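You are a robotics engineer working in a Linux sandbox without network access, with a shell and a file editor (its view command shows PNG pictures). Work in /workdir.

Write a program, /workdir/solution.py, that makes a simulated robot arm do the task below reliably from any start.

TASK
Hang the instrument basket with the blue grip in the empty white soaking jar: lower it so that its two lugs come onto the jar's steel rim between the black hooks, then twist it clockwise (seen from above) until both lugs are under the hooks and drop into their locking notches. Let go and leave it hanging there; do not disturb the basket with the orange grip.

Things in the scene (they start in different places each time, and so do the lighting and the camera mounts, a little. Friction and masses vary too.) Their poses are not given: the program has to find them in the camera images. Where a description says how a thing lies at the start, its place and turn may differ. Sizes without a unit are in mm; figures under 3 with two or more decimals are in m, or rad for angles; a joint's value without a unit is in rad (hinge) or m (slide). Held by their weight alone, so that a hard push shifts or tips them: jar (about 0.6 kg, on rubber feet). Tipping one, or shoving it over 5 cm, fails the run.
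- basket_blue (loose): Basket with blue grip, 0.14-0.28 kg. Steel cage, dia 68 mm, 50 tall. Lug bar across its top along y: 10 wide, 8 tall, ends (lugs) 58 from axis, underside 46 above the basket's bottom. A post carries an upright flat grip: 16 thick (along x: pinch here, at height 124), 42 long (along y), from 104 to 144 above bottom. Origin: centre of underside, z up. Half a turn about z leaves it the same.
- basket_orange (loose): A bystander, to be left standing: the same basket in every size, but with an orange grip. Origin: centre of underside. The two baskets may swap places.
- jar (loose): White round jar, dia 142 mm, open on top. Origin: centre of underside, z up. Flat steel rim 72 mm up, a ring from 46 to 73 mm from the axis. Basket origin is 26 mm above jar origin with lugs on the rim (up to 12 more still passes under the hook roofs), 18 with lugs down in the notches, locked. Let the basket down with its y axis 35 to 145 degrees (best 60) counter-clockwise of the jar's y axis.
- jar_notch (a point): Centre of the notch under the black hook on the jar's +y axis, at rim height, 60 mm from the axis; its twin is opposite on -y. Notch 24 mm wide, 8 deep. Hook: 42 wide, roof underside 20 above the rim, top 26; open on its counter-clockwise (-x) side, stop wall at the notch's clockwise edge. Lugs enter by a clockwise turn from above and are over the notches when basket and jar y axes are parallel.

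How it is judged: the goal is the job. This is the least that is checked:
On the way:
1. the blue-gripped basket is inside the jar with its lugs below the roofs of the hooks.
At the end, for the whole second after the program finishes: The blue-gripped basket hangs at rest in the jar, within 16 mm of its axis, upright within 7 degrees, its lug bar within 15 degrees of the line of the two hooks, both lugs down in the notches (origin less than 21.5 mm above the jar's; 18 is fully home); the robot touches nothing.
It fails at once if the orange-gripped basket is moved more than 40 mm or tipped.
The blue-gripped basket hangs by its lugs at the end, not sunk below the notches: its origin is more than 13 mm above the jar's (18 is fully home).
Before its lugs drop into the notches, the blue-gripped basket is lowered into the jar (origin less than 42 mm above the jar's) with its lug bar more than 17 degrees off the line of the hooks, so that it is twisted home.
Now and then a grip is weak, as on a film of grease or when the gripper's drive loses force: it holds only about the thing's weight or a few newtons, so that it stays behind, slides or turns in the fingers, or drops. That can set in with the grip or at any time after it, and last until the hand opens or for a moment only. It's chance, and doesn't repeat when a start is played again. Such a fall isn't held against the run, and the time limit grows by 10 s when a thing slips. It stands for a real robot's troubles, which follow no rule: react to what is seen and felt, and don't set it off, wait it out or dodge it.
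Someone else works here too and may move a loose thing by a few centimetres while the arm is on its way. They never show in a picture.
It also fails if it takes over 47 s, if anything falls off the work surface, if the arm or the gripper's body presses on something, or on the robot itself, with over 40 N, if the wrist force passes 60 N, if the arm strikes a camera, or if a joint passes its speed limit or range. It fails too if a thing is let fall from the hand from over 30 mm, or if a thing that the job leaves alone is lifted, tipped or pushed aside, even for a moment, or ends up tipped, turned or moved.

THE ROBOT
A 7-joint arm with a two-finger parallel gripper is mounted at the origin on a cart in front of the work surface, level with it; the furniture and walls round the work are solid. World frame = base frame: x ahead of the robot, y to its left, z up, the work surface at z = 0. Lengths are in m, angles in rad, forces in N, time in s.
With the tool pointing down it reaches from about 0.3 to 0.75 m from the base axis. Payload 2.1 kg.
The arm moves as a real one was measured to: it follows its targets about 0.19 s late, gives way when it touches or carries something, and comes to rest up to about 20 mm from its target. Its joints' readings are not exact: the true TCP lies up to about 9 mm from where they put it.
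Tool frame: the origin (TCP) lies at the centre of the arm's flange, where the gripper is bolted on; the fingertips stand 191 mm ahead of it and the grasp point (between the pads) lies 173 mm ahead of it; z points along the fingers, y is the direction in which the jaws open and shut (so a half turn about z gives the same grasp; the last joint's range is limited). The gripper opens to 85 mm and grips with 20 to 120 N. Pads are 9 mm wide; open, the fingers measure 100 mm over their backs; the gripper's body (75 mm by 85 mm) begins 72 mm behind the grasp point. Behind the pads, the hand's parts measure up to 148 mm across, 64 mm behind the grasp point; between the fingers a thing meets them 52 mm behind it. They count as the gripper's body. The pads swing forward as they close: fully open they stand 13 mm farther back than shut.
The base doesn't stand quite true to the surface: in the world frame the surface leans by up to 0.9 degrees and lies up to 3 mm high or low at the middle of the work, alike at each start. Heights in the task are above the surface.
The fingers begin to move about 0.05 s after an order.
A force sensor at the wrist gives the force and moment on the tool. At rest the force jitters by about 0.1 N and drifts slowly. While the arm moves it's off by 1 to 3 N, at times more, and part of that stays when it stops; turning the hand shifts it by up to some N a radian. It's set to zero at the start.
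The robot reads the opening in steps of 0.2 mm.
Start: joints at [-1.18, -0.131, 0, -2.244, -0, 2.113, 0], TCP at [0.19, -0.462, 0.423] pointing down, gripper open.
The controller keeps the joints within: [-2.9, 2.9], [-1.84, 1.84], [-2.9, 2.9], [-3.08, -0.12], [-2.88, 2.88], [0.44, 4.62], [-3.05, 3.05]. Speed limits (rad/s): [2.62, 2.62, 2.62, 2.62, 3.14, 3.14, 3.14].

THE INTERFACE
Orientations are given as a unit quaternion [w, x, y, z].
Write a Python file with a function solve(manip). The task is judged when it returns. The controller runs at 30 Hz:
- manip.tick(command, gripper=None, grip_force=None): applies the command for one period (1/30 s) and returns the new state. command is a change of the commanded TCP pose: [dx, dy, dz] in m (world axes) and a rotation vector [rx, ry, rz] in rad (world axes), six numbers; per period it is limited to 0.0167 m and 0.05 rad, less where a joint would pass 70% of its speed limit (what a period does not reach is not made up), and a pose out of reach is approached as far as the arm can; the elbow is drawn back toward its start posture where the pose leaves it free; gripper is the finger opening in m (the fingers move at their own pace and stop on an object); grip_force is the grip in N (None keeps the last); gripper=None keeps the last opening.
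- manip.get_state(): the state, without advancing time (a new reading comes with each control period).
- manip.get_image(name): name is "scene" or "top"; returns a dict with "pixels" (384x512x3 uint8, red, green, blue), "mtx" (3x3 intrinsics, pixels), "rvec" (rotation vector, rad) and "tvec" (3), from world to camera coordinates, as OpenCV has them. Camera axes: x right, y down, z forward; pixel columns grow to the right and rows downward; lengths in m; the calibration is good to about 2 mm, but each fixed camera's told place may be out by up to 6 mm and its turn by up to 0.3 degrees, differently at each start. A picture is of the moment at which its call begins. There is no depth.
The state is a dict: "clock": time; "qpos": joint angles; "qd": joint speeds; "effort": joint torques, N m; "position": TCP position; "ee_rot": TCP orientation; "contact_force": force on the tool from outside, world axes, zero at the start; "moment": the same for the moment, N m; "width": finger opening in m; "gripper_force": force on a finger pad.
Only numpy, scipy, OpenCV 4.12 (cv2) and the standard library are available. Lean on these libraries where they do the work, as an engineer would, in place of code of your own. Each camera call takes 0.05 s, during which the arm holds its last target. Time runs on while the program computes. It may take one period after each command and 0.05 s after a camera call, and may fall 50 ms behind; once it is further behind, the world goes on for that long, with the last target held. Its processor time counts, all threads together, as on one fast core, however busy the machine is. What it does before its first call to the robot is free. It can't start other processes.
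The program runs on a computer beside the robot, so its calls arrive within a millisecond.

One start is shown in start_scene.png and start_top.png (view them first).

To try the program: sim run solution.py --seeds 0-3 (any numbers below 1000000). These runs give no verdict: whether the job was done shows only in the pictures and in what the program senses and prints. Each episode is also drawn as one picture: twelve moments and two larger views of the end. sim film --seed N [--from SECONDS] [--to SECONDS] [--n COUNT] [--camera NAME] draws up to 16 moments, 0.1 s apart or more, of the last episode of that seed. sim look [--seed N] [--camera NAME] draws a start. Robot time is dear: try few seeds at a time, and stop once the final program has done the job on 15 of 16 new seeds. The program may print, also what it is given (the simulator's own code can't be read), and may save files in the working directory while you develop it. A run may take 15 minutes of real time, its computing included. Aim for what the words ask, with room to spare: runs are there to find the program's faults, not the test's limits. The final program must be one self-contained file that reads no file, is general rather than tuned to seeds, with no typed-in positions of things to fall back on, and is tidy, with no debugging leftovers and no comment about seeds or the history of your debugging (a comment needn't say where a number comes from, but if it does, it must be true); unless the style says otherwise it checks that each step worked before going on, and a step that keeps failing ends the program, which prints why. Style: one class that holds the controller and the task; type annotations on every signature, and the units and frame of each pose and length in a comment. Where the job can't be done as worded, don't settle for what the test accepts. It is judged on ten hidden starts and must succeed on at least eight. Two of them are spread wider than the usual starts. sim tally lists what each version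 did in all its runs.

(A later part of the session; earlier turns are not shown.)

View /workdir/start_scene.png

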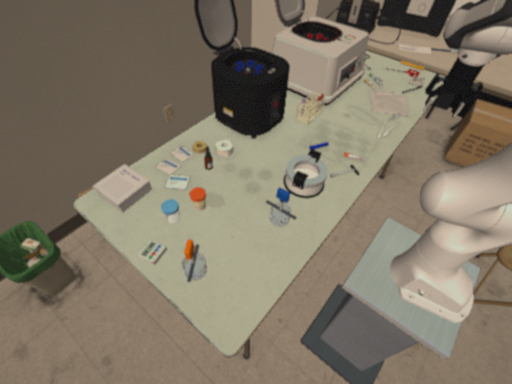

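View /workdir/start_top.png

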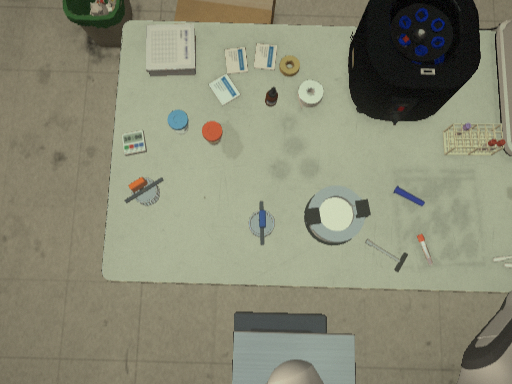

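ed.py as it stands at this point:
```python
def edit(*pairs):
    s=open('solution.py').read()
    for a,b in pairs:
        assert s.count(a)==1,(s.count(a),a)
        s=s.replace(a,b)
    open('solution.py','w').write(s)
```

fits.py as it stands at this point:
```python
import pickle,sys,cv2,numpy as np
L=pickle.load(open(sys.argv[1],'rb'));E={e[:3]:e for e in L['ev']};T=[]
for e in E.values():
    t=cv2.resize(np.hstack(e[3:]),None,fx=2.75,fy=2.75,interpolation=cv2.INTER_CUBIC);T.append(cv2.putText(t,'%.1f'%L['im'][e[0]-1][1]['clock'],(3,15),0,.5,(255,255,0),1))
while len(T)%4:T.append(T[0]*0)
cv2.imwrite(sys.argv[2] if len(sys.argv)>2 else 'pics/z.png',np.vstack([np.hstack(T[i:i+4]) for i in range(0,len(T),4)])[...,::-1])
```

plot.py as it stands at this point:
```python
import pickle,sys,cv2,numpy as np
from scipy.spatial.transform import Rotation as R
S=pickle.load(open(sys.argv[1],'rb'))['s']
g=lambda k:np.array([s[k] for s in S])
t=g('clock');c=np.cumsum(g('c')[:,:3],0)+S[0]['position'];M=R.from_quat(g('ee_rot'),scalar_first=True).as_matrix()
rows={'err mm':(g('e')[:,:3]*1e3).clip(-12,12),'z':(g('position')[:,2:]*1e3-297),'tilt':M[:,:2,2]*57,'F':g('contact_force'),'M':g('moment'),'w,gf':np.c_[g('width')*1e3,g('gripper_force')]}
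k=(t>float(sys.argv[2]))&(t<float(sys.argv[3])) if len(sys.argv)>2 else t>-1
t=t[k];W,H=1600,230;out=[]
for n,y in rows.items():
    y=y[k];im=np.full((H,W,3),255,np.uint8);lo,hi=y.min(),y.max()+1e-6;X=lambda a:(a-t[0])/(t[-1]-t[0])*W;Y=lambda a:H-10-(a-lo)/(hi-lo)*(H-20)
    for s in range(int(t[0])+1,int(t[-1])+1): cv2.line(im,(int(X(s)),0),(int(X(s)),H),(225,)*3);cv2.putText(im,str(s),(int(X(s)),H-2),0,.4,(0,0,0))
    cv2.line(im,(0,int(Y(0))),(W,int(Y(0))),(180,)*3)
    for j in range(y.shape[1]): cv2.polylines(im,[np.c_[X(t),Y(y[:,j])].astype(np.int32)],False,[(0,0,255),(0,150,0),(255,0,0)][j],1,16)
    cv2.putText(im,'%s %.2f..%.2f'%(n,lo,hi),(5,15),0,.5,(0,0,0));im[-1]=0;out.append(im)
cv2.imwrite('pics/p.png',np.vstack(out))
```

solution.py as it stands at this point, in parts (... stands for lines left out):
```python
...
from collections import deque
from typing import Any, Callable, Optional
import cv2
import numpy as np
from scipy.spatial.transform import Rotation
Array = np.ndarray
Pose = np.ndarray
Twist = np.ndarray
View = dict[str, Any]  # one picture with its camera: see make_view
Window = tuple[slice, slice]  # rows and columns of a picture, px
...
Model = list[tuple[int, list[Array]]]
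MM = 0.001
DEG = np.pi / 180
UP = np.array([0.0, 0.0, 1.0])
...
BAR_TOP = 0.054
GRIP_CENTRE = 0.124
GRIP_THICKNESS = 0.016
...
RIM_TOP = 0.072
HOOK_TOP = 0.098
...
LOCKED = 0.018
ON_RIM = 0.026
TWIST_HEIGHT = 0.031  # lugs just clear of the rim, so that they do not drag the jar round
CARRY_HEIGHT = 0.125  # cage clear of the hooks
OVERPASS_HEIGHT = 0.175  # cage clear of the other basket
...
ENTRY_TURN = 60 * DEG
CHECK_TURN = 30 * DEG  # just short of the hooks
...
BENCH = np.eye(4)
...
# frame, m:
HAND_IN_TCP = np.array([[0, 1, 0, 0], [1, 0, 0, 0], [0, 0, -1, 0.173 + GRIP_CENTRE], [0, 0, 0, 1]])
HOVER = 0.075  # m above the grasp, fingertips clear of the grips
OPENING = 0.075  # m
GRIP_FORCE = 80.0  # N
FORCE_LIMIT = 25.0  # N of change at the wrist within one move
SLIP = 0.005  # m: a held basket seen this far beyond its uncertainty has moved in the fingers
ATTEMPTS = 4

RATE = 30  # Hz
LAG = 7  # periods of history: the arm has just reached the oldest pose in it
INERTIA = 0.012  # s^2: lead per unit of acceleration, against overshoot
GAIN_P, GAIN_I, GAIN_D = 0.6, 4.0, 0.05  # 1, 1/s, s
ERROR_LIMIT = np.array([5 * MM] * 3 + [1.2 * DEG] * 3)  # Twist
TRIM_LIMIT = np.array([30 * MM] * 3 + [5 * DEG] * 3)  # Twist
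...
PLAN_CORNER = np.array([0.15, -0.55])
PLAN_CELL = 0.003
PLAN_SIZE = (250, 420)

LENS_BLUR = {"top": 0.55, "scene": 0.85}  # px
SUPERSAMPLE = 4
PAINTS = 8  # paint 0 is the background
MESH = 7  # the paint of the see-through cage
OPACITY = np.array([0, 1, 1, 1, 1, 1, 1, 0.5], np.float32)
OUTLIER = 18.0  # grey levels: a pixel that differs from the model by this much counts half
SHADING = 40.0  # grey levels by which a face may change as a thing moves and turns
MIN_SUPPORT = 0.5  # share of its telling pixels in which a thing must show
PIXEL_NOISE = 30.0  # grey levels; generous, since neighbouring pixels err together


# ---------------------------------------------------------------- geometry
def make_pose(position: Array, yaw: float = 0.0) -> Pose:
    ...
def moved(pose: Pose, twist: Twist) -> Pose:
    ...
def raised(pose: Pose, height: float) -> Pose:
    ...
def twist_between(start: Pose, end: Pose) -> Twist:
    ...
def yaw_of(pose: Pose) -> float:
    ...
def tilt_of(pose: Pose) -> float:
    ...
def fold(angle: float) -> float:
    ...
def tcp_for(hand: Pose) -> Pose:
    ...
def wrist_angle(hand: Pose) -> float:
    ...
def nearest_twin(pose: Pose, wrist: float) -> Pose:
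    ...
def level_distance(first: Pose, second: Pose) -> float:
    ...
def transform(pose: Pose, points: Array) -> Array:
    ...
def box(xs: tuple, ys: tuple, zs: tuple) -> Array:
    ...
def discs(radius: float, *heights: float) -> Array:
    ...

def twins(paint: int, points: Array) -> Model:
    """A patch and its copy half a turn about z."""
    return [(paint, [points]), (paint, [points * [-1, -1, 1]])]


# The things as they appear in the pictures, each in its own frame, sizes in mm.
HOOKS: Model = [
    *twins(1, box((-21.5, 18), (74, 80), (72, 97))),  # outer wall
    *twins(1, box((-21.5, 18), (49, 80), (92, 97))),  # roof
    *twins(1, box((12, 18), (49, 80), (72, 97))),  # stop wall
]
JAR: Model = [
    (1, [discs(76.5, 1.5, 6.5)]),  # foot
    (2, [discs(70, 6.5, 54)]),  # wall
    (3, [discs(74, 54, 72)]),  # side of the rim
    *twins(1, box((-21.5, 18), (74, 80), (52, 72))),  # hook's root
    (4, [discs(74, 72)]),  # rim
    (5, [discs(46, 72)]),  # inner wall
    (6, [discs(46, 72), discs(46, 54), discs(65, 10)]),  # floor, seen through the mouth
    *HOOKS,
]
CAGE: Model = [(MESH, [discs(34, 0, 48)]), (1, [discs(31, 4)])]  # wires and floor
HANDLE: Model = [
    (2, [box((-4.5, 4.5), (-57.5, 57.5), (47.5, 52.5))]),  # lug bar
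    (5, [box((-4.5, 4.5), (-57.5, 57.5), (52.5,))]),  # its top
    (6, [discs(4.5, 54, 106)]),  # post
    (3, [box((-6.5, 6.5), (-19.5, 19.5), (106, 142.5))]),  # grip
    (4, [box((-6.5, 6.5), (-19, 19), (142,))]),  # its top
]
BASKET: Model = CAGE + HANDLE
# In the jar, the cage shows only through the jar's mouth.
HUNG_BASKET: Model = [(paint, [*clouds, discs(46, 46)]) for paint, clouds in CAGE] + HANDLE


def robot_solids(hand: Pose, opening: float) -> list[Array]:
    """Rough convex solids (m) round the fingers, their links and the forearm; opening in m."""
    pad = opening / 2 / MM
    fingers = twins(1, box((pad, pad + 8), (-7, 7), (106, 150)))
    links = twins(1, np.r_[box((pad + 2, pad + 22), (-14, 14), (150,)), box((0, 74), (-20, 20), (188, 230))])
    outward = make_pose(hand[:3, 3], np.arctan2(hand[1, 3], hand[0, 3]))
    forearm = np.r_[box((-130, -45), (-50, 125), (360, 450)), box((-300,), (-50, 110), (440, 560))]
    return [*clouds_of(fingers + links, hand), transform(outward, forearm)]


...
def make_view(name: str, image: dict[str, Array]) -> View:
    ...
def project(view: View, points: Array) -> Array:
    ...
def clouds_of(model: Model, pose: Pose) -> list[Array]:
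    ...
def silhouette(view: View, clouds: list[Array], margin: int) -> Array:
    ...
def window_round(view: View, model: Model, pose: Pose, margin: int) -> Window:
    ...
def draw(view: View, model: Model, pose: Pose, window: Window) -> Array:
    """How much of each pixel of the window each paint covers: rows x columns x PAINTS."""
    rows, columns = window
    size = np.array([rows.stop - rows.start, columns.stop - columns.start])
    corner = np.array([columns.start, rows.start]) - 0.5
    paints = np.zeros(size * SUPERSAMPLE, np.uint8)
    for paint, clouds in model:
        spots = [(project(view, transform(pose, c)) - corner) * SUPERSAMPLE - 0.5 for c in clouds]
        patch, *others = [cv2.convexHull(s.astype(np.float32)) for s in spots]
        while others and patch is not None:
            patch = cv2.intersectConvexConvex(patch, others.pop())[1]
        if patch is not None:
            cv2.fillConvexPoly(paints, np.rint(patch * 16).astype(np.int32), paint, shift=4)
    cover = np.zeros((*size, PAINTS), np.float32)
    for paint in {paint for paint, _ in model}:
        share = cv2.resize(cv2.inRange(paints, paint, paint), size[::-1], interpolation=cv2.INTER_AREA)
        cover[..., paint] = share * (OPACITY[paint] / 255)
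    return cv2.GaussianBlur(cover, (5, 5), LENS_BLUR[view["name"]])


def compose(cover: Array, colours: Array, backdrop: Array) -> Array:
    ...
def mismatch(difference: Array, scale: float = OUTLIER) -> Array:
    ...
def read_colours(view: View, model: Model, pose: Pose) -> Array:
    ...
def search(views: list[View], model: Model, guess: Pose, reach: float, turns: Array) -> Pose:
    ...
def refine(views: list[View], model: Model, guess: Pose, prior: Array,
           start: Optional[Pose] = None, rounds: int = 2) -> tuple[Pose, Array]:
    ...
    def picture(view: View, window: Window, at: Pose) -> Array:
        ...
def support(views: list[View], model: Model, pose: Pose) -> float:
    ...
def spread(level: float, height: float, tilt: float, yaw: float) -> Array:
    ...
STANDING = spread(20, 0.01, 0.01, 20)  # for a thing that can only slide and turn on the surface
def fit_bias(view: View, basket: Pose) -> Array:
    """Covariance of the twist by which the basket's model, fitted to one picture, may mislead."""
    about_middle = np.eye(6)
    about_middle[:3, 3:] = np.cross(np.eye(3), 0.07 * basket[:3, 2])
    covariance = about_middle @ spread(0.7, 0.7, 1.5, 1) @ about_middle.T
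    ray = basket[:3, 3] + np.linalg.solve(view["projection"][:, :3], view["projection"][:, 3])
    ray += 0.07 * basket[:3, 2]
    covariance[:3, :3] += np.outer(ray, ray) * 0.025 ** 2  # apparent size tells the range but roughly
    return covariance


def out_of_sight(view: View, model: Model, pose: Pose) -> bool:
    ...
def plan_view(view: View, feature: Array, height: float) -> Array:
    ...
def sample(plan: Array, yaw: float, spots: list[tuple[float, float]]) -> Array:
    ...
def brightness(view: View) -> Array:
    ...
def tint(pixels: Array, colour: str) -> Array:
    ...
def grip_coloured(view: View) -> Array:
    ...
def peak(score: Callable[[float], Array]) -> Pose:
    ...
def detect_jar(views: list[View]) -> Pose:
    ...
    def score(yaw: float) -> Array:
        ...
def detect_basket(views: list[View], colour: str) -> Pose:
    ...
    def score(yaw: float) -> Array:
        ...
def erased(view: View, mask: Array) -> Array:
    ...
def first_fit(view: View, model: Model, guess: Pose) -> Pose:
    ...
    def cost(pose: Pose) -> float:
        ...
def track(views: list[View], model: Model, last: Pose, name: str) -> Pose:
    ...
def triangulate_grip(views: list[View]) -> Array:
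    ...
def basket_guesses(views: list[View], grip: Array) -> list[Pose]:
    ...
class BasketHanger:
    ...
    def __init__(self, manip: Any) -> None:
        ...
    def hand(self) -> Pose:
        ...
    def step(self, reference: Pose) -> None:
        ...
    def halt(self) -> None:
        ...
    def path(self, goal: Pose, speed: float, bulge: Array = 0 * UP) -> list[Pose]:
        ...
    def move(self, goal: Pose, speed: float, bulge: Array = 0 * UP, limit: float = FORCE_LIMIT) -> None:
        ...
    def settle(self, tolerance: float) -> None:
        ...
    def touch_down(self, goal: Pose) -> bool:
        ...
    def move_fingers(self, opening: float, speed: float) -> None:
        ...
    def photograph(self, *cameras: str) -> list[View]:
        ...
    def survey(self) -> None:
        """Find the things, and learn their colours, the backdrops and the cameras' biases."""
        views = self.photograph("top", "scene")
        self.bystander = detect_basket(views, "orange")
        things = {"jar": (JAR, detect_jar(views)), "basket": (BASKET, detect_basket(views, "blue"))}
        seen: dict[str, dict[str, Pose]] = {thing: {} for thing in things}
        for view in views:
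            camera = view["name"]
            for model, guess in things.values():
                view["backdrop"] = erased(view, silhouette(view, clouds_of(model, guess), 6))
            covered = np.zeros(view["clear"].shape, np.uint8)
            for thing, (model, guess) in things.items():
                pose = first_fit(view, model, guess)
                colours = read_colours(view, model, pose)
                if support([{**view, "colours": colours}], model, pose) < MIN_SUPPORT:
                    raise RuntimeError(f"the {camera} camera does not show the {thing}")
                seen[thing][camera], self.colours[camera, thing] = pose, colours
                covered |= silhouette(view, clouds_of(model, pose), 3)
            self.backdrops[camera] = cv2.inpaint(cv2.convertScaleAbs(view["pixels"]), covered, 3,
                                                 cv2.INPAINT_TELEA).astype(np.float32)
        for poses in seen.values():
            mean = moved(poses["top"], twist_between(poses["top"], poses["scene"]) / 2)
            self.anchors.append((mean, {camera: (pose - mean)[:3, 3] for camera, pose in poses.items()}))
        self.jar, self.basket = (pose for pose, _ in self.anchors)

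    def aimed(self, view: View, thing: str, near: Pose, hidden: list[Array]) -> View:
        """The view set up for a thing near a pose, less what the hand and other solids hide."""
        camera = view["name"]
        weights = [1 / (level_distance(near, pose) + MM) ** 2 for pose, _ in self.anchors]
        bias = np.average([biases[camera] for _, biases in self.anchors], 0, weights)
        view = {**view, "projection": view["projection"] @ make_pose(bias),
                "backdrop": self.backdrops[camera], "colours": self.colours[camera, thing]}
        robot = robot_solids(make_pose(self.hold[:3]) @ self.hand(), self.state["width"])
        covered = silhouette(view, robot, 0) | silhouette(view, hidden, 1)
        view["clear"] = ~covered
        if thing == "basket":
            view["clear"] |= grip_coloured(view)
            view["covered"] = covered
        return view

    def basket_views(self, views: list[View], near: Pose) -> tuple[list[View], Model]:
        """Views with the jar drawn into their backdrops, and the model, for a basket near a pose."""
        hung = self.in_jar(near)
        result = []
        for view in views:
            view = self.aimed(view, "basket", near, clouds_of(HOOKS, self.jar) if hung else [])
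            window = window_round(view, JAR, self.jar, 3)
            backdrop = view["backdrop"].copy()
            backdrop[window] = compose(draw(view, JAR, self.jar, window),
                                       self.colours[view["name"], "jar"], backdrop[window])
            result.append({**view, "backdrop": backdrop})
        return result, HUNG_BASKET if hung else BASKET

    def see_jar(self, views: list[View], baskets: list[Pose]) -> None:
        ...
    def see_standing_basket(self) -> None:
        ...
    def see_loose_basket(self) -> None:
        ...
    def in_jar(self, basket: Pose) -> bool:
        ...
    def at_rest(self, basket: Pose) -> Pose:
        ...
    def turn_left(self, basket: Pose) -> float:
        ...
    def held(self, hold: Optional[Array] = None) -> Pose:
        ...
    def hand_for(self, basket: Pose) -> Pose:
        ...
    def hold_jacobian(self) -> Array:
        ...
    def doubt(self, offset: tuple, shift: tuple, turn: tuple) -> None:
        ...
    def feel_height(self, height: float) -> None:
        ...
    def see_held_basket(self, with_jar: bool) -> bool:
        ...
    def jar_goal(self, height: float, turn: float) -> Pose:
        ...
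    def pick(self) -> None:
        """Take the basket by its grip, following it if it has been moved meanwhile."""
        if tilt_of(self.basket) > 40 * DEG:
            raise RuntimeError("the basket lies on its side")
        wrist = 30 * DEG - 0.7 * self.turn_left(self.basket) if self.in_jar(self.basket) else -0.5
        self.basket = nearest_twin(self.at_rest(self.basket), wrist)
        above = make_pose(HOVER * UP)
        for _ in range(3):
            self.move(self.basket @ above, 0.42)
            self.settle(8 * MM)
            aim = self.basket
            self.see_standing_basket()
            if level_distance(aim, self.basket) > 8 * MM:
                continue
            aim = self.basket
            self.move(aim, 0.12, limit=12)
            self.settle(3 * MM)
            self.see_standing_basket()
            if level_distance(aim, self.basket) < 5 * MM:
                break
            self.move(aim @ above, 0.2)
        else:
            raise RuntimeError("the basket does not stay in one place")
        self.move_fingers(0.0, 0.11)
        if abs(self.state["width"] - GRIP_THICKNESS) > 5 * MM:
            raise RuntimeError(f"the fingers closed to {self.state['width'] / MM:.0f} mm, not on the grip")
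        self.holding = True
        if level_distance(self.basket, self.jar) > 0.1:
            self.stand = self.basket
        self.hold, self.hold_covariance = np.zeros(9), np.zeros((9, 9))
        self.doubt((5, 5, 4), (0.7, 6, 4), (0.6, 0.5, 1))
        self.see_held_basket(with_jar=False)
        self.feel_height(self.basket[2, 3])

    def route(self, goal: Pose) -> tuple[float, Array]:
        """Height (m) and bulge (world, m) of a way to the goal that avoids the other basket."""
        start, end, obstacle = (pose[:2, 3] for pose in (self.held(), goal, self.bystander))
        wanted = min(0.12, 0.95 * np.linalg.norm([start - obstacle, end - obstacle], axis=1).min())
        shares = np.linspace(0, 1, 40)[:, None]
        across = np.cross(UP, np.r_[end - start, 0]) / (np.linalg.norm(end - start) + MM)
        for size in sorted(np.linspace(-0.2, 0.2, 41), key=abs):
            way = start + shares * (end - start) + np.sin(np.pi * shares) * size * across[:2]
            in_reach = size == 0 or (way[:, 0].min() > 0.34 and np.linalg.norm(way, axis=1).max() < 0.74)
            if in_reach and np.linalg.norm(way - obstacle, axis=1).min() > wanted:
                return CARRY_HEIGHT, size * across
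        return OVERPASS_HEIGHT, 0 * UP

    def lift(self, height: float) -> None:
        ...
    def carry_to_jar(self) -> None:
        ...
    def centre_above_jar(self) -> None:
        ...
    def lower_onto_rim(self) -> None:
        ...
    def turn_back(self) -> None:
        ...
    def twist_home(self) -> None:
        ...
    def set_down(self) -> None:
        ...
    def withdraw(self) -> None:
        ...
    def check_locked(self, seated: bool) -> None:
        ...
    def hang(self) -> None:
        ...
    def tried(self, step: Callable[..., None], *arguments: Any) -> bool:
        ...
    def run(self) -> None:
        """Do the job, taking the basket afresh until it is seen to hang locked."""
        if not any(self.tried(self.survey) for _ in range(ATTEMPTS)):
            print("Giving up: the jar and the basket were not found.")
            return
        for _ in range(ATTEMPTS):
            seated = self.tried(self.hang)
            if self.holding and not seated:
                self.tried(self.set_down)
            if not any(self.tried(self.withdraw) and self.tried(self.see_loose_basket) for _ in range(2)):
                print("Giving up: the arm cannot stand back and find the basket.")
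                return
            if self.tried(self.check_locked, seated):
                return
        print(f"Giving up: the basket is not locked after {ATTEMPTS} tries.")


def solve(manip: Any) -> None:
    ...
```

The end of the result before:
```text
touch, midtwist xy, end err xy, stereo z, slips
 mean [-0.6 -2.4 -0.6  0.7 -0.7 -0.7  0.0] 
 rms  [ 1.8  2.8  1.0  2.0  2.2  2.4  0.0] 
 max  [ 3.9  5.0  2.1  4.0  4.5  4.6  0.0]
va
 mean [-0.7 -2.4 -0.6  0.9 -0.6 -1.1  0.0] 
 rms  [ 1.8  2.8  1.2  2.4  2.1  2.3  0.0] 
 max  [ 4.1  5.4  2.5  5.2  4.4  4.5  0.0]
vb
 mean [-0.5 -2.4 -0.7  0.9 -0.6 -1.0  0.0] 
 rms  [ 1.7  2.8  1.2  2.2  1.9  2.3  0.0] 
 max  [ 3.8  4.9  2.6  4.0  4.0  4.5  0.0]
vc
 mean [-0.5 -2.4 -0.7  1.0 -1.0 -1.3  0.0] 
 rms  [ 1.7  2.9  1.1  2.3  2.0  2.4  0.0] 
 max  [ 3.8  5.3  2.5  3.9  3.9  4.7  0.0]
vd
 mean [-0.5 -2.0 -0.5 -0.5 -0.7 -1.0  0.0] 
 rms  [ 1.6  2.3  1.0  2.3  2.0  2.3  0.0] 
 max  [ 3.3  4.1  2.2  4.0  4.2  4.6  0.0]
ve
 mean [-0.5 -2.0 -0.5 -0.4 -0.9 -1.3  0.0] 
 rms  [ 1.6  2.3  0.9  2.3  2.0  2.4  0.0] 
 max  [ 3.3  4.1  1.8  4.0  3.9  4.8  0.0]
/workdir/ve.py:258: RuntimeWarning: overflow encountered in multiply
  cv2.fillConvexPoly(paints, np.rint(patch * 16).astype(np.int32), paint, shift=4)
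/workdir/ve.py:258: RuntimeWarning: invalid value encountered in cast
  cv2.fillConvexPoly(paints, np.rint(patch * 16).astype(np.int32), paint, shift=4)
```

```bash
cd /workdir; export OMP_NUM_THREADS=1; cmp solution.py va.py && python3 - <<'E'
from ed import edit
s=open('solution.py').read()
def between(a,b): i=s.index(a);return s[i:s.index(b,i)]
edit((between('        spots = [(project(view, transform(pose, c))','    cover = np.zeros((*size'),'''        outline, *limits = [polygon(cloud) for cloud in clouds]
        painted = cv2.fillConvexPoly(paints.copy(), outline, paint, shift=4)
        for limit in limits:
            outside = cv2.fillConvexPoly(np.ones_like(paints), limit, 0, shift=4)
            cv2.copyTo(paints, outside, painted)
        paints = painted
'''),
('''    paints = np.zeros(size * SUPERSAMPLE, np.uint8)
''','''
    def polygon(cloud: Array) -> Array:
        spots = (project(view, transform(pose, cloud)) - corner) * SUPERSAMPLE - 0.5
        return cv2.convexHull(np.rint(spots * 16).astype(np.int32))  # with 4 fractional bits

    paints = np.zeros(size * SUPERSAMPLE, np.uint8)
'''),
('''        covered = silhouette(view, robot, 0) | silhouette(view, hidden, 1)
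        view["clear"] = ~covered
        if thing == "basket":
            view["clear"] |= grip_coloured(view)
            view["covered"] = covered
''','''        view["clear"] = ~(silhouette(view, robot, 0) | silhouette(view, hidden, 1))
'''),
('''            result.append({**view, "backdrop": backdrop})
''','''            # Among the fingers and hooks only the grip's own pixels count, on a dark ground.
            backdrop[~view["clear"]] = view["colours"][BAR]
            result.append({**view, "backdrop": backdrop, "clear": view["clear"] | grip_coloured(view)})
'''),
('spread(0.7, 0.7, 1.5, 1)','spread(1, 1, 1.5, 1)'),
('[[3, 1]]','[[GRIP, CAGE_FLOOR]]'),
('''MESH = 7  # the paint of the see-through cage
OPACITY = np.array([0, 1, 1, 1, 1, 1, 1, 0.5], np.float32)
''','''BLACK, WALL, RIM_SIDE, RIM, INNER_WALL, JAR_FLOOR = range(1, 7)  # the jar's paints
CAGE_FLOOR, BAR, GRIP, GRIP_FACE_UP, BAR_FACE_UP, POST, MESH = range(1, 8)  # the basket's paints
OPACITY = np.array([0, 1, 1, 1, 1, 1, 1, 0.5], np.float32)  # the mesh is see-through
'''),
(between('HOOKS: Model = [','BASKET: Model = CAGE'),'''HOOKS: Model = [
    *twins(BLACK, box((-21.5, 18), (74, 80), (72, 97))),  # outer wall
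    *twins(BLACK, box((-21.5, 18), (49, 80), (92, 97))),  # roof
    *twins(BLACK, box((12, 18), (49, 80), (72, 97))),  # stop wall
]
JAR: Model = [
    (BLACK, [discs(76.5, 1.5, 6.5)]),  # foot
    (WALL, [discs(70, 6.5, 54)]),
    (RIM_SIDE, [discs(74, 54, 72)]),
    *twins(BLACK, box((-21.5, 18), (74, 80), (52, 72))),  # root of the hook
    (RIM, [discs(74, 72)]),
    (INNER_WALL, [discs(46, 72)]),
    (JAR_FLOOR, [discs(65, 10), discs(46, 72), discs(46, 54)]),  # seen through the mouth
    *HOOKS,
]
CAGE: Model = [(MESH, [discs(34, 0, 48)]), (CAGE_FLOOR, [discs(31, 4)])]
HANDLE: Model = [
    (BAR, [box((-4.5, 4.5), (-57.5, 57.5), (47.5, 52.5))]),
    (BAR_FACE_UP, [box((-4.5, 4.5), (-57.5, 57.5), (52.5,))]),
    (POST, [discs(4.5, 54, 106)]),
    (GRIP, [box((-6.5, 6.5), (-19.5, 19.5), (106, 142.5))]),
    (GRIP_FACE_UP, [box((-6.5, 6.5), (-19, 19), (142,))]),
]
'''),
('fingers = twins(1,','fingers = twins(BLACK,'),
('''    links = twins(1, np.r_[box((pad + 2, pad + 22), (-14, 14), (150,)), box((0, 74), (-20, 20), (188, 230))])''','''    links = twins(BLACK, np.r_[box((pad + 2, pad + 22), (-14, 14), (150,)),
                               box((0, 74), (-20, 20), (188, 230))])'''),
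('wanted = min(0.12,','wanted = min(BERTH,'),
('return CARRY_HEIGHT, size * across','return CARRY_HEIGHT if wanted == BERTH else OVERPASS_HEIGHT, size * across'),
('ATTEMPTS = 4\n','BERTH = 0.12  # m between the baskets\' axes while one is carried past the other\nATTEMPTS = 4\nLATEST_REDO = 26.0  # s: a later start on a seated basket would not end within the time limit\n'),
('''        self.jar, self.basket = (pose for pose, _ in self.anchors)
''','''        self.jar, self.basket = (pose for pose, _ in self.anchors)
        self.stand = self.basket
'''),
('if level_distance(self.basket, self.jar) > 0.1:','if abs(self.basket[2, 3]) < MM and tilt_of(self.basket) < DEG:'),
('''                return
        print(f"Giving up: the basket is not locked''','''                return
            if seated and self.state["clock"] > LATEST_REDO:
                print("Stopping: the lugs were felt to drop, but the pictures do not confirm it.")
                return
        print(f"Giving up: the basket is not locked'''))
E
python3 t8.py solution
cat > fault.py <<'E'

_n=[0];_t0=_M.tick
def _tick(s,c,gripper=None,grip_force=None):
    if _n[0]>0:
        _n[0]+=1
        if DELAY<_n[0]<=DELAY+SPAN: gripper=max(gripper,0.019)
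    return _t0(s,c,gripper,grip_force)
_M.tick=_tick
_fm=getattr(BasketHanger,WHERE)
def _g(s,*a,**k):
    if not _n[0]:_n[0]=1
    return _fm(s,*a,**k)
setattr(BasketHanger,WHERE,_g)
E
cat > f.sh <<'E'
(cat solution.py harness.py spy.py; echo "WHERE='$2';DELAY=$3;SPAN=$4"; cat fault.py) > flt.py; sim run flt.py --seeds $1 | grep -vE "see_held|feel_hei|see_stan"
E
sh f.sh 20 carry_to_jar 58 9; sh f.sh 21 touch_down 20 9; sh f.sh 22 carry_to_jar 3 9
```

```text
touch, midtwist xy, end err xy, stereo z, slips
 mean [-0.5 -2.2 -0.6  0.3 -0.6 -1.0  0.0] 
 rms  [ 1.7  2.6  1.1  2.2  2.1  2.4  0.0] 
 max  [ 3.9  4.7  2.5  3.3  4.6  4.6  0.0]
seed 20: ran (23.27 s, 0.54 s of it while the program computed)
  peaks (forces smoothed over 0.04 s; joint_speed as a share of its limit): {'wrist_N': 7.43, 'joint_speed': 0.36}; upsets: ['basket_blue was moved 26 mm at 2.1 s']
  printed:
    0.0 survey basket (562.0 105.8 0.0 yaw 55.2 tilt 0.0) jar (510.7 -50.4 0.0 yaw 0.4 tilt 0.0) sup [0.94, 0.99, 0.95]
    13.9 touch_do z 29.4
    18.4 touch_do z 18.1
    21.7 see_loos basket (513.3 -52.1 18.0 yaw -1.3 tilt 0.9) jar (510.7 -50.4 0.0 yaw 0.9 tilt 0.0) sup [0.96, 0.91, 0.96]
    The basket is locked: 18.0 mm above the jar's origin, 3.0 mm off its axis, tilted 0.9 deg, lugs 3.8 mm from the notches' middle.
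    data/r_15419136.pkl
seed 20 drawn, picture: /workdir/pics/film_29_20.png
1 run
seed 21: ran (34.96 s, 1.07 s of it while the program computed)
  peaks (forces smoothed over 0.04 s; joint_speed as a share of its limit): {'wrist_N': 7.29, 'joint_speed': 0.33}
  printed:
    0.0 survey basket (558.4 156.3 0.0 yaw -41.3 tilt 0.0) jar (601.0 -78.6 0.0 yaw -29.5 tilt 0.0) sup [0.96, 1.0, 1.0]
    12.5 settle 1.2s
    13.7 touch_do z 90.7
    13.7 s: the basket slipped out of the fingers.
    17.2 see_loos basket (601.2 -80.6 25.2 yaw 30.0 tilt 0.4) jar (600.8 -78.6 0.0 yaw -29.4 tilt 0.0) sup [0.96, 0.76, 0.96]
    17.2 s: the basket is not locked: 25.2 mm above the jar's origin, 2.1 mm off its axis, tilted 0.4 deg, lugs 48.7 mm from the notches' middle.
    20.7 settle 1.3s
    24.5 touch_do z 25.8
    29.6 touch_do z 17.9
    33.2 see_loos basket (604.6 -79.6 17.8 yaw 151.5 tilt 0.6) jar (600.8 -78.6 0.0 yaw -29.2 tilt 0.0) sup [0.95, 0.62, 0.95]
    The basket is locked: 17.8 mm above the jar's origin, 3.9 mm off its axis, tilted 0.6 deg, lugs 4.5 mm from the notches' middle.
    data/r_15487179.pkl
seed 21 drawn, picture: /workdir/pics/film_30_21.png
1 run
seed 22: ran (39.83 s, 0.97 s of it while the program computed)
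  peaks (forces smoothed over 0.04 s; joint_speed as a share of its limit): {'wrist_N': 10.19, 'joint_speed': 0.38}
  printed:
    0.0 survey basket (539.3 227.8 -0.0 yaw -57.3 tilt 0.0) jar (481.3 -63.6 0.0 yaw 9.7 tilt 0.0) sup [0.86, 0.99, 0.98]
    8.2 s: the basket is loose in the fingers.
    11.0 touch_do z -1.4
    15.2 see_loos basket (539.4 228.5 -0.4 yaw 122.5 tilt 0.2) jar (481.3 -63.5 0.0 yaw 9.7 tilt 0.0) sup [0.92, 0.92, 0.92]
    15.2 s: the basket is not locked: -0.4 mm above the jar's origin, 297.7 mm off its axis, tilted 0.2 deg, lugs 156.9 mm from the notches' middle.
    27.3 settle 1.8s
    30.2 touch_do z 28.9
    34.6 touch_do z 17.9
    38.0 see_loos basket (483.2 -67.3 18.2 yaw 9.4 tilt 0.4) jar (481.2 -63.3 -0.0 yaw 9.8 tilt 0.0) sup [0.96, 0.83, 0.96]
    The basket is locked: 18.2 mm above the jar's origin, 4.4 mm off its axis, tilted 0.4 deg, lugs 1.3 mm from the notches' middle.
    data/r_15555500.pkl
seed 22 drawn, picture: /workdir/pics/film_31_22.png
1 run
```

```bash
cd /workdir; python3 - <<'E'
import pickle
for f in ('15419136','15487179'):
    S=pickle.load(open('data/r_%s.pkl'%f,'rb'))['s'];k=[i for i,s in enumerate(S) if s['gripper_force']>60][0]
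    j=[i for i in range(k,len(S)) if S[i]['gripper_force']<60][0]
    for s in S[j-2:j+16]: print('%.2f w %.1f gf %.1f fz %.1f'%(s['clock'],s['width']*1e3,s['gripper_force'],s['contact_force'][2]),s['position'].round(3))
    print()
E
sim film --seed 20 --from 8 --to 11 --n 8 --camera scene
```

```text
8.68 w 14.2 gf 78.1 fz -3.5 [0.54  0.069 0.416]
8.71 w 14.2 gf 78.1 fz -3.3 [0.538 0.061 0.416]
8.74 w 15.6 gf 26.6 fz -2.3 [0.536 0.052 0.416]
8.78 w 18.6 gf 0.0 fz -1.6 [0.534 0.042 0.417]
8.81 w 19.0 gf 0.0 fz -0.6 [0.532 0.032 0.418]
8.84 w 19.0 gf 0.0 fz 0.6 [0.53  0.021 0.419]
8.88 w 19.0 gf 0.0 fz 0.9 [0.528 0.011 0.42 ]
8.91 w 19.0 gf 0.2 fz 1.8 [0.526 0.001 0.421]
8.94 w 19.0 gf 0.1 fz 0.8 [ 0.523 -0.008  0.422]
8.97 w 19.0 gf 0.1 fz 0.7 [ 0.521 -0.016  0.423]
9.01 w 19.0 gf 1.0 fz -0.9 [ 0.518 -0.023  0.423]
9.04 w 17.7 gf 6.9 fz -1.7 [ 0.516 -0.029  0.422]
9.07 w 13.9 gf 53.3 fz 2.4 [ 0.514 -0.034  0.421]
9.11 w 12.7 gf 71.6 fz -0.2 [ 0.513 -0.038  0.421]
9.14 w 12.7 gf 71.8 fz -0.2 [ 0.512 -0.042  0.421]
9.18 w 12.7 gf 72.0 fz 0.8 [ 0.511 -0.045  0.42 ]
9.21 w 12.7 gf 72.1 fz 1.9 [ 0.511 -0.047  0.42 ]
9.24 w 12.7 gf 72.1 fz 0.6 [ 0.511 -0.05   0.419]

6.86 w 14.0 gf 79.9 fz -0.2 [0.559 0.153 0.296]
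6.89 w 14.0 gf 79.9 fz -0.0 [0.559 0.153 0.296]
6.97 w 14.9 gf 45.4 fz -0.4 [0.559 0.153 0.296]
7.01 w 14.9 gf 43.2 fz -0.4 [0.559 0.153 0.296]
7.04 w 14.9 gf 42.4 fz 0.2 [0.559 0.153 0.296]
7.08 w 14.9 gf 42.2 fz -0.5 [0.559 0.153 0.296]
7.11 w 14.9 gf 42.2 fz -1.0 [0.559 0.153 0.296]
7.14 w 14.9 gf 42.1 fz -1.7 [0.559 0.153 0.296]
7.17 w 14.9 gf 42.0 fz -1.9 [0.559 0.153 0.296]
7.21 w 14.9 gf 42.0 fz -2.5 [0.559 0.153 0.296]
7.24 w 14.9 gf 43.0 fz -1.3 [0.559 0.153 0.297]
7.28 w 14.9 gf 41.6 fz -3.3 [0.558 0.153 0.298]
7.31 w 14.9 gf 40.5 fz -3.8 [0.558 0.153 0.299]
7.34 w 14.9 gf 40.1 fz -3.0 [0.558 0.153 0.301]
7.38 w 14.9 gf 40.1 fz -2.3 [0.557 0.153 0.303]
7.41 w 14.9 gf 39.9 fz -2.8 [0.557 0.153 0.305]
7.44 w 14.9 gf 39.8 fz -3.2 [0.556 0.153 0.309]
7.47 w 14.9 gf 39.7 fz -3.3 [0.556 0.152 0.313]

picture: /workdir/pics/part_1_20.png
```

View /workdir/pics/part_1_20.png

```bash
cd /workdir; python3 fits.py data/r_15419136.pkl; python3 plot.py data/r_15419136.pkl 5 20
```

View /workdir/pics/z.png

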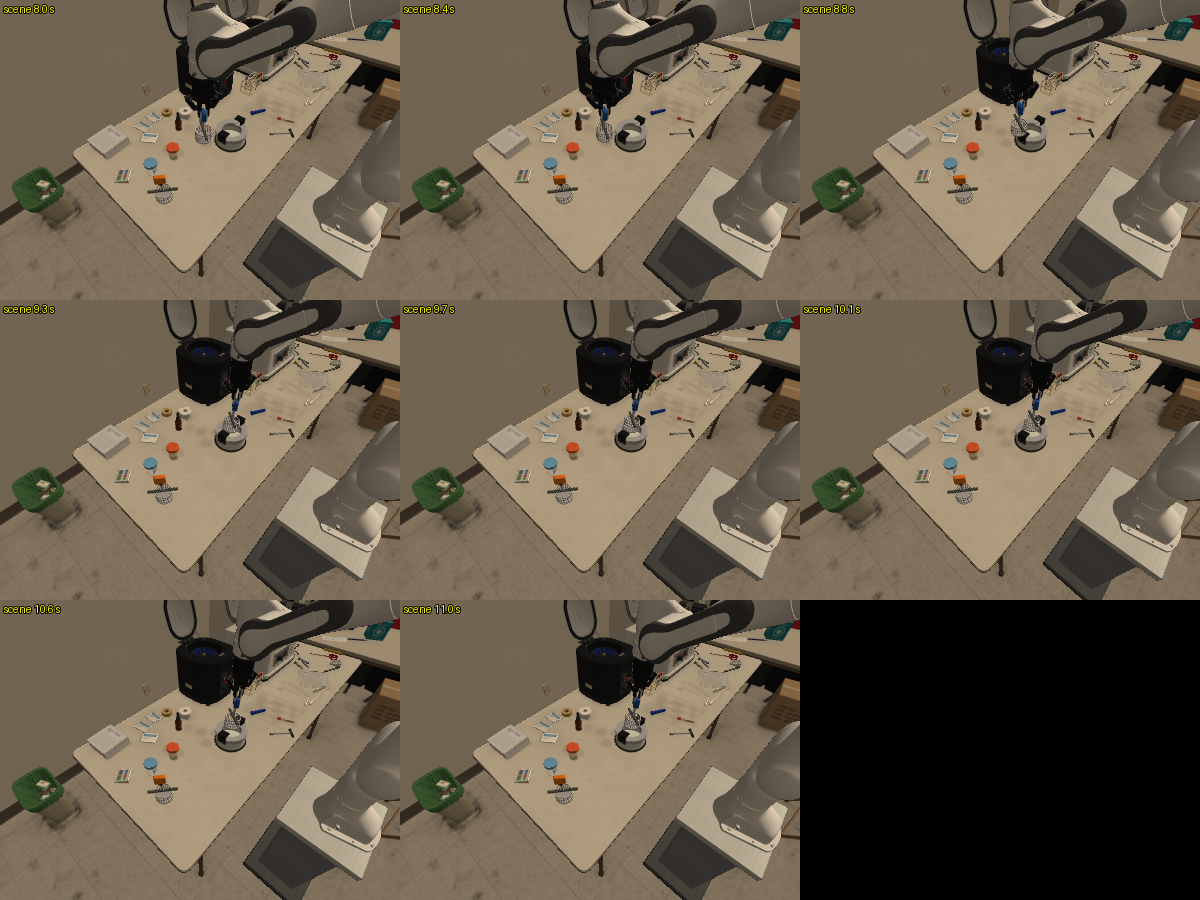

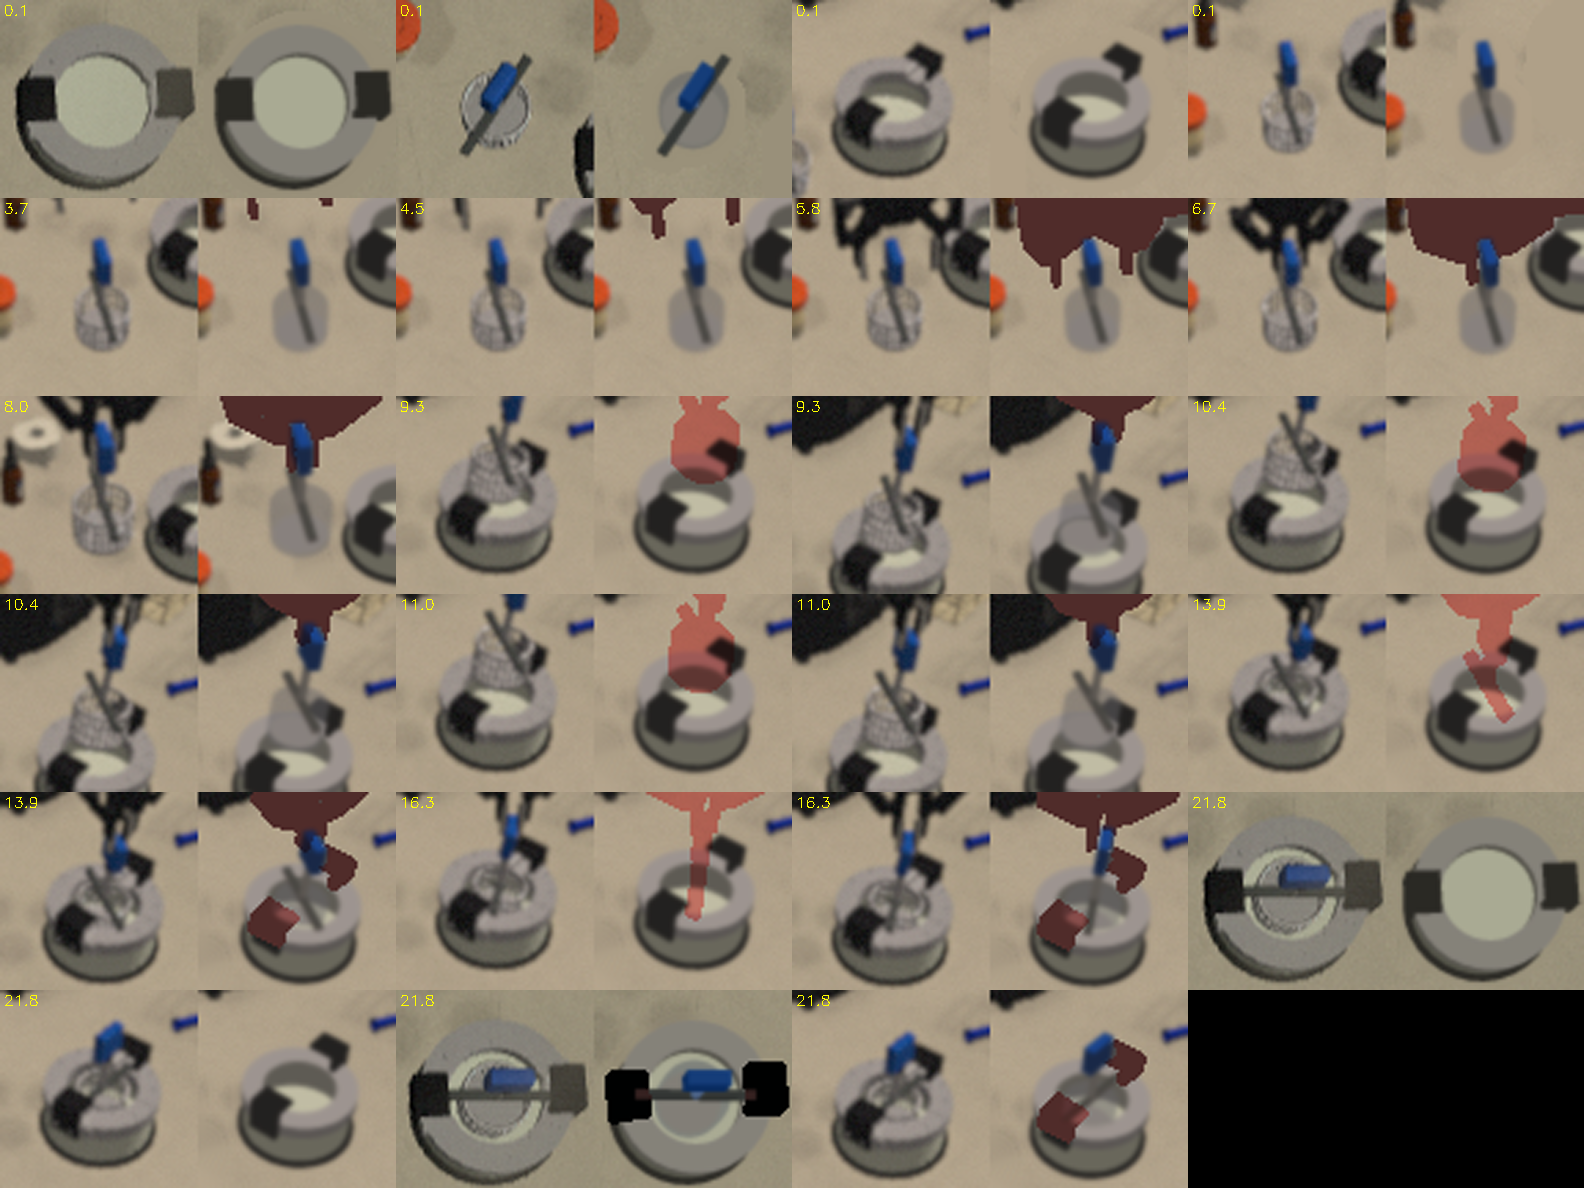

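```bash
cd /workdir; sh f.sh 12,13 carry_to_jar 68 9
```

```bash
cd /workdir; export OMP_NUM_THREADS=1; cat > t9.py <<'E'
import pickle,glob
import solution as S
from solution import *
M=[];pk=S.peak
def peak2(score):
    a=np.max([score(y) for y in np.arange(-90,90,7.5)*DEG],0);i,j=np.unravel_index(a.argmax(),a.shape);b=a[i,j];a[max(i-12,0):i+12,max(j-12,0):j+12]=-9;M.append((b,a.max()));return pk(score)
S.peak=peak2
class F:
    def __init__(s,I): s.I=I;s.i=0
    def get_state(s): return s.I[s.i][1]
    def get_image(s,n): s.i+=1;return s.I[s.i-1][2]
rng=np.random.default_rng(0);E=[]
for f in sorted(glob.glob('data/[gr]_*')):
    L=pickle.load(open(f,'rb'));I=L['im'] if 'im' in L else [(n,L['state'],L[n]) for n in('top','scene')]
    m=F(I);h=BasketHanger(m);h.survey()
    if 'r_88' in f:
        m.i=[i for i,x in enumerate(I) if x[1]['width']<.02][2];P=h.photograph('scene');J=h.jar
        for _ in range(4):
            a=rng.uniform(0,6.3);r=rng.uniform(.01,.06);h.jar=moved(J,np.r_[r*np.cos(a),r*np.sin(a),0,0,0,rng.uniform(-.4,.4)])
            h.tried(h.see_jar,P,[h.bystander,h.hand()]);E.append(twist_between(J,h.jar)[[0,1,5]]*[1e3,1e3,57])
M=np.array(M).reshape(-1,3,2)
for k,n in enumerate(('orange','jar','blue')): print(n,'closest (best, runner-up):',M[np.argsort(M[:,k,0]-M[:,k,1])[:5],k].round(2).astype(float).round(2).tolist())
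print('moved jar, worst error mm/deg',np.abs(E).max(0).round(1),len(E))
E
python3 t9.py
```

```text
seed 12: ran (37.45 s, 0.95 s of it while the program computed)
  peaks (forces smoothed over 0.04 s; joint_speed as a share of its limit): {'wrist_N': 8.03, 'joint_speed': 0.51}
  printed:
    0.0 survey basket (565.3 394.8 0.0 yaw 74.3 tilt 0.0) jar (445.1 61.2 0.0 yaw -23.2 tilt 0.0) sup [0.9, 0.99, 0.91]
    9.3 s: the basket slipped out of the fingers.
    13.2 see_loos basket (354.0 254.8 -0.4 yaw 40.9 tilt 0.2) jar (445.1 61.2 0.0 yaw -23.2 tilt 0.0) sup [0.9, 0.5, 0.9]
    13.2 s: the basket is not locked: -0.4 mm above the jar's origin, 213.9 mm off its axis, tilted 0.2 deg, lugs 209.6 mm from the notches' middle.
    27.6 touch_do z 23.7
    32.0 touch_do z 18.4
    35.6 see_loos basket (447.7 57.7 19.6 yaw 156.1 tilt 0.5) jar (445.1 61.2 -0.0 yaw -23.0 tilt 0.0) sup [0.93, 0.63, 0.93]
    The basket is locked: 19.6 mm above the jar's origin, 4.3 mm off its axis, tilted 0.5 deg, lugs 4.4 mm from the notches' middle.
    data/r_16858906.pkl
seed 13: ran (38.61 s, 1.09 s of it while the program computed)
  peaks (forces smoothed over 0.04 s; joint_speed as a share of its limit): {'wrist_N': 10.73, 'joint_speed': 0.51}; upsets: ['basket_blue was moved 32 mm at 3.1 s']
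  printed:
    0.0 survey basket (554.6 458.3 -0.0 yaw 8.4 tilt 0.0) jar (604.5 -34.4 0.0 yaw -18.0 tilt 0.0) sup [0.94, 0.99, 0.98]
    10.6 s: the basket slipped out of the fingers.
    14.8 see_loos basket (643.6 247.8 0.0 yaw 170.3 tilt 0.7) jar (605.1 -34.8 -0.0 yaw -17.6 tilt 0.0) sup [0.95, 0.95, 0.95]
    14.8 s: the basket is not locked: 0.0 mm above the jar's origin, 285.2 mm off its axis, tilted 0.7 deg, lugs 56.0 mm from the notches' middle.
    18.8 settle 1.2s
    28.7 touch_do z 26.0
    33.1 touch_do z 17.5
    36.8 see_loos basket (607.5 -33.8 16.4 yaw 162.5 tilt 0.8) jar (605.1 -34.9 -0.0 yaw -17.1 tilt 0.0) sup [0.98, 0.86, 0.98]
    The basket is locked: 16.4 mm above the jar's origin, 2.6 mm off its axis, tilted 0.8 deg, lugs 2.2 mm from the notches' middle.
    data/r_16868783.pkl
seed 12 drawn, picture: /workdir/pics/film_33_12.png
seed 13 drawn, picture: /workdir/pics/film_33_13.png
2 run
```

```text
orange closest (best, runner-up): [[0.12, 0.09], [0.13, 0.09], [0.14, 0.1], [0.16, 0.1], [0.17, 0.11]]
jar closest (best, runner-up): [[4.15, 4.0], [4.15, 4.0], [2.84, 2.22], [2.84, 2.22], [2.84, 2.22]]
blue closest (best, runner-up): [[0.17, 0.16], [0.17, 0.16], [0.13, 0.11], [0.13, 0.11], [0.15, 0.12]]
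moved jar, worst error mm/deg [0.3 0.3 0.7] 56
```

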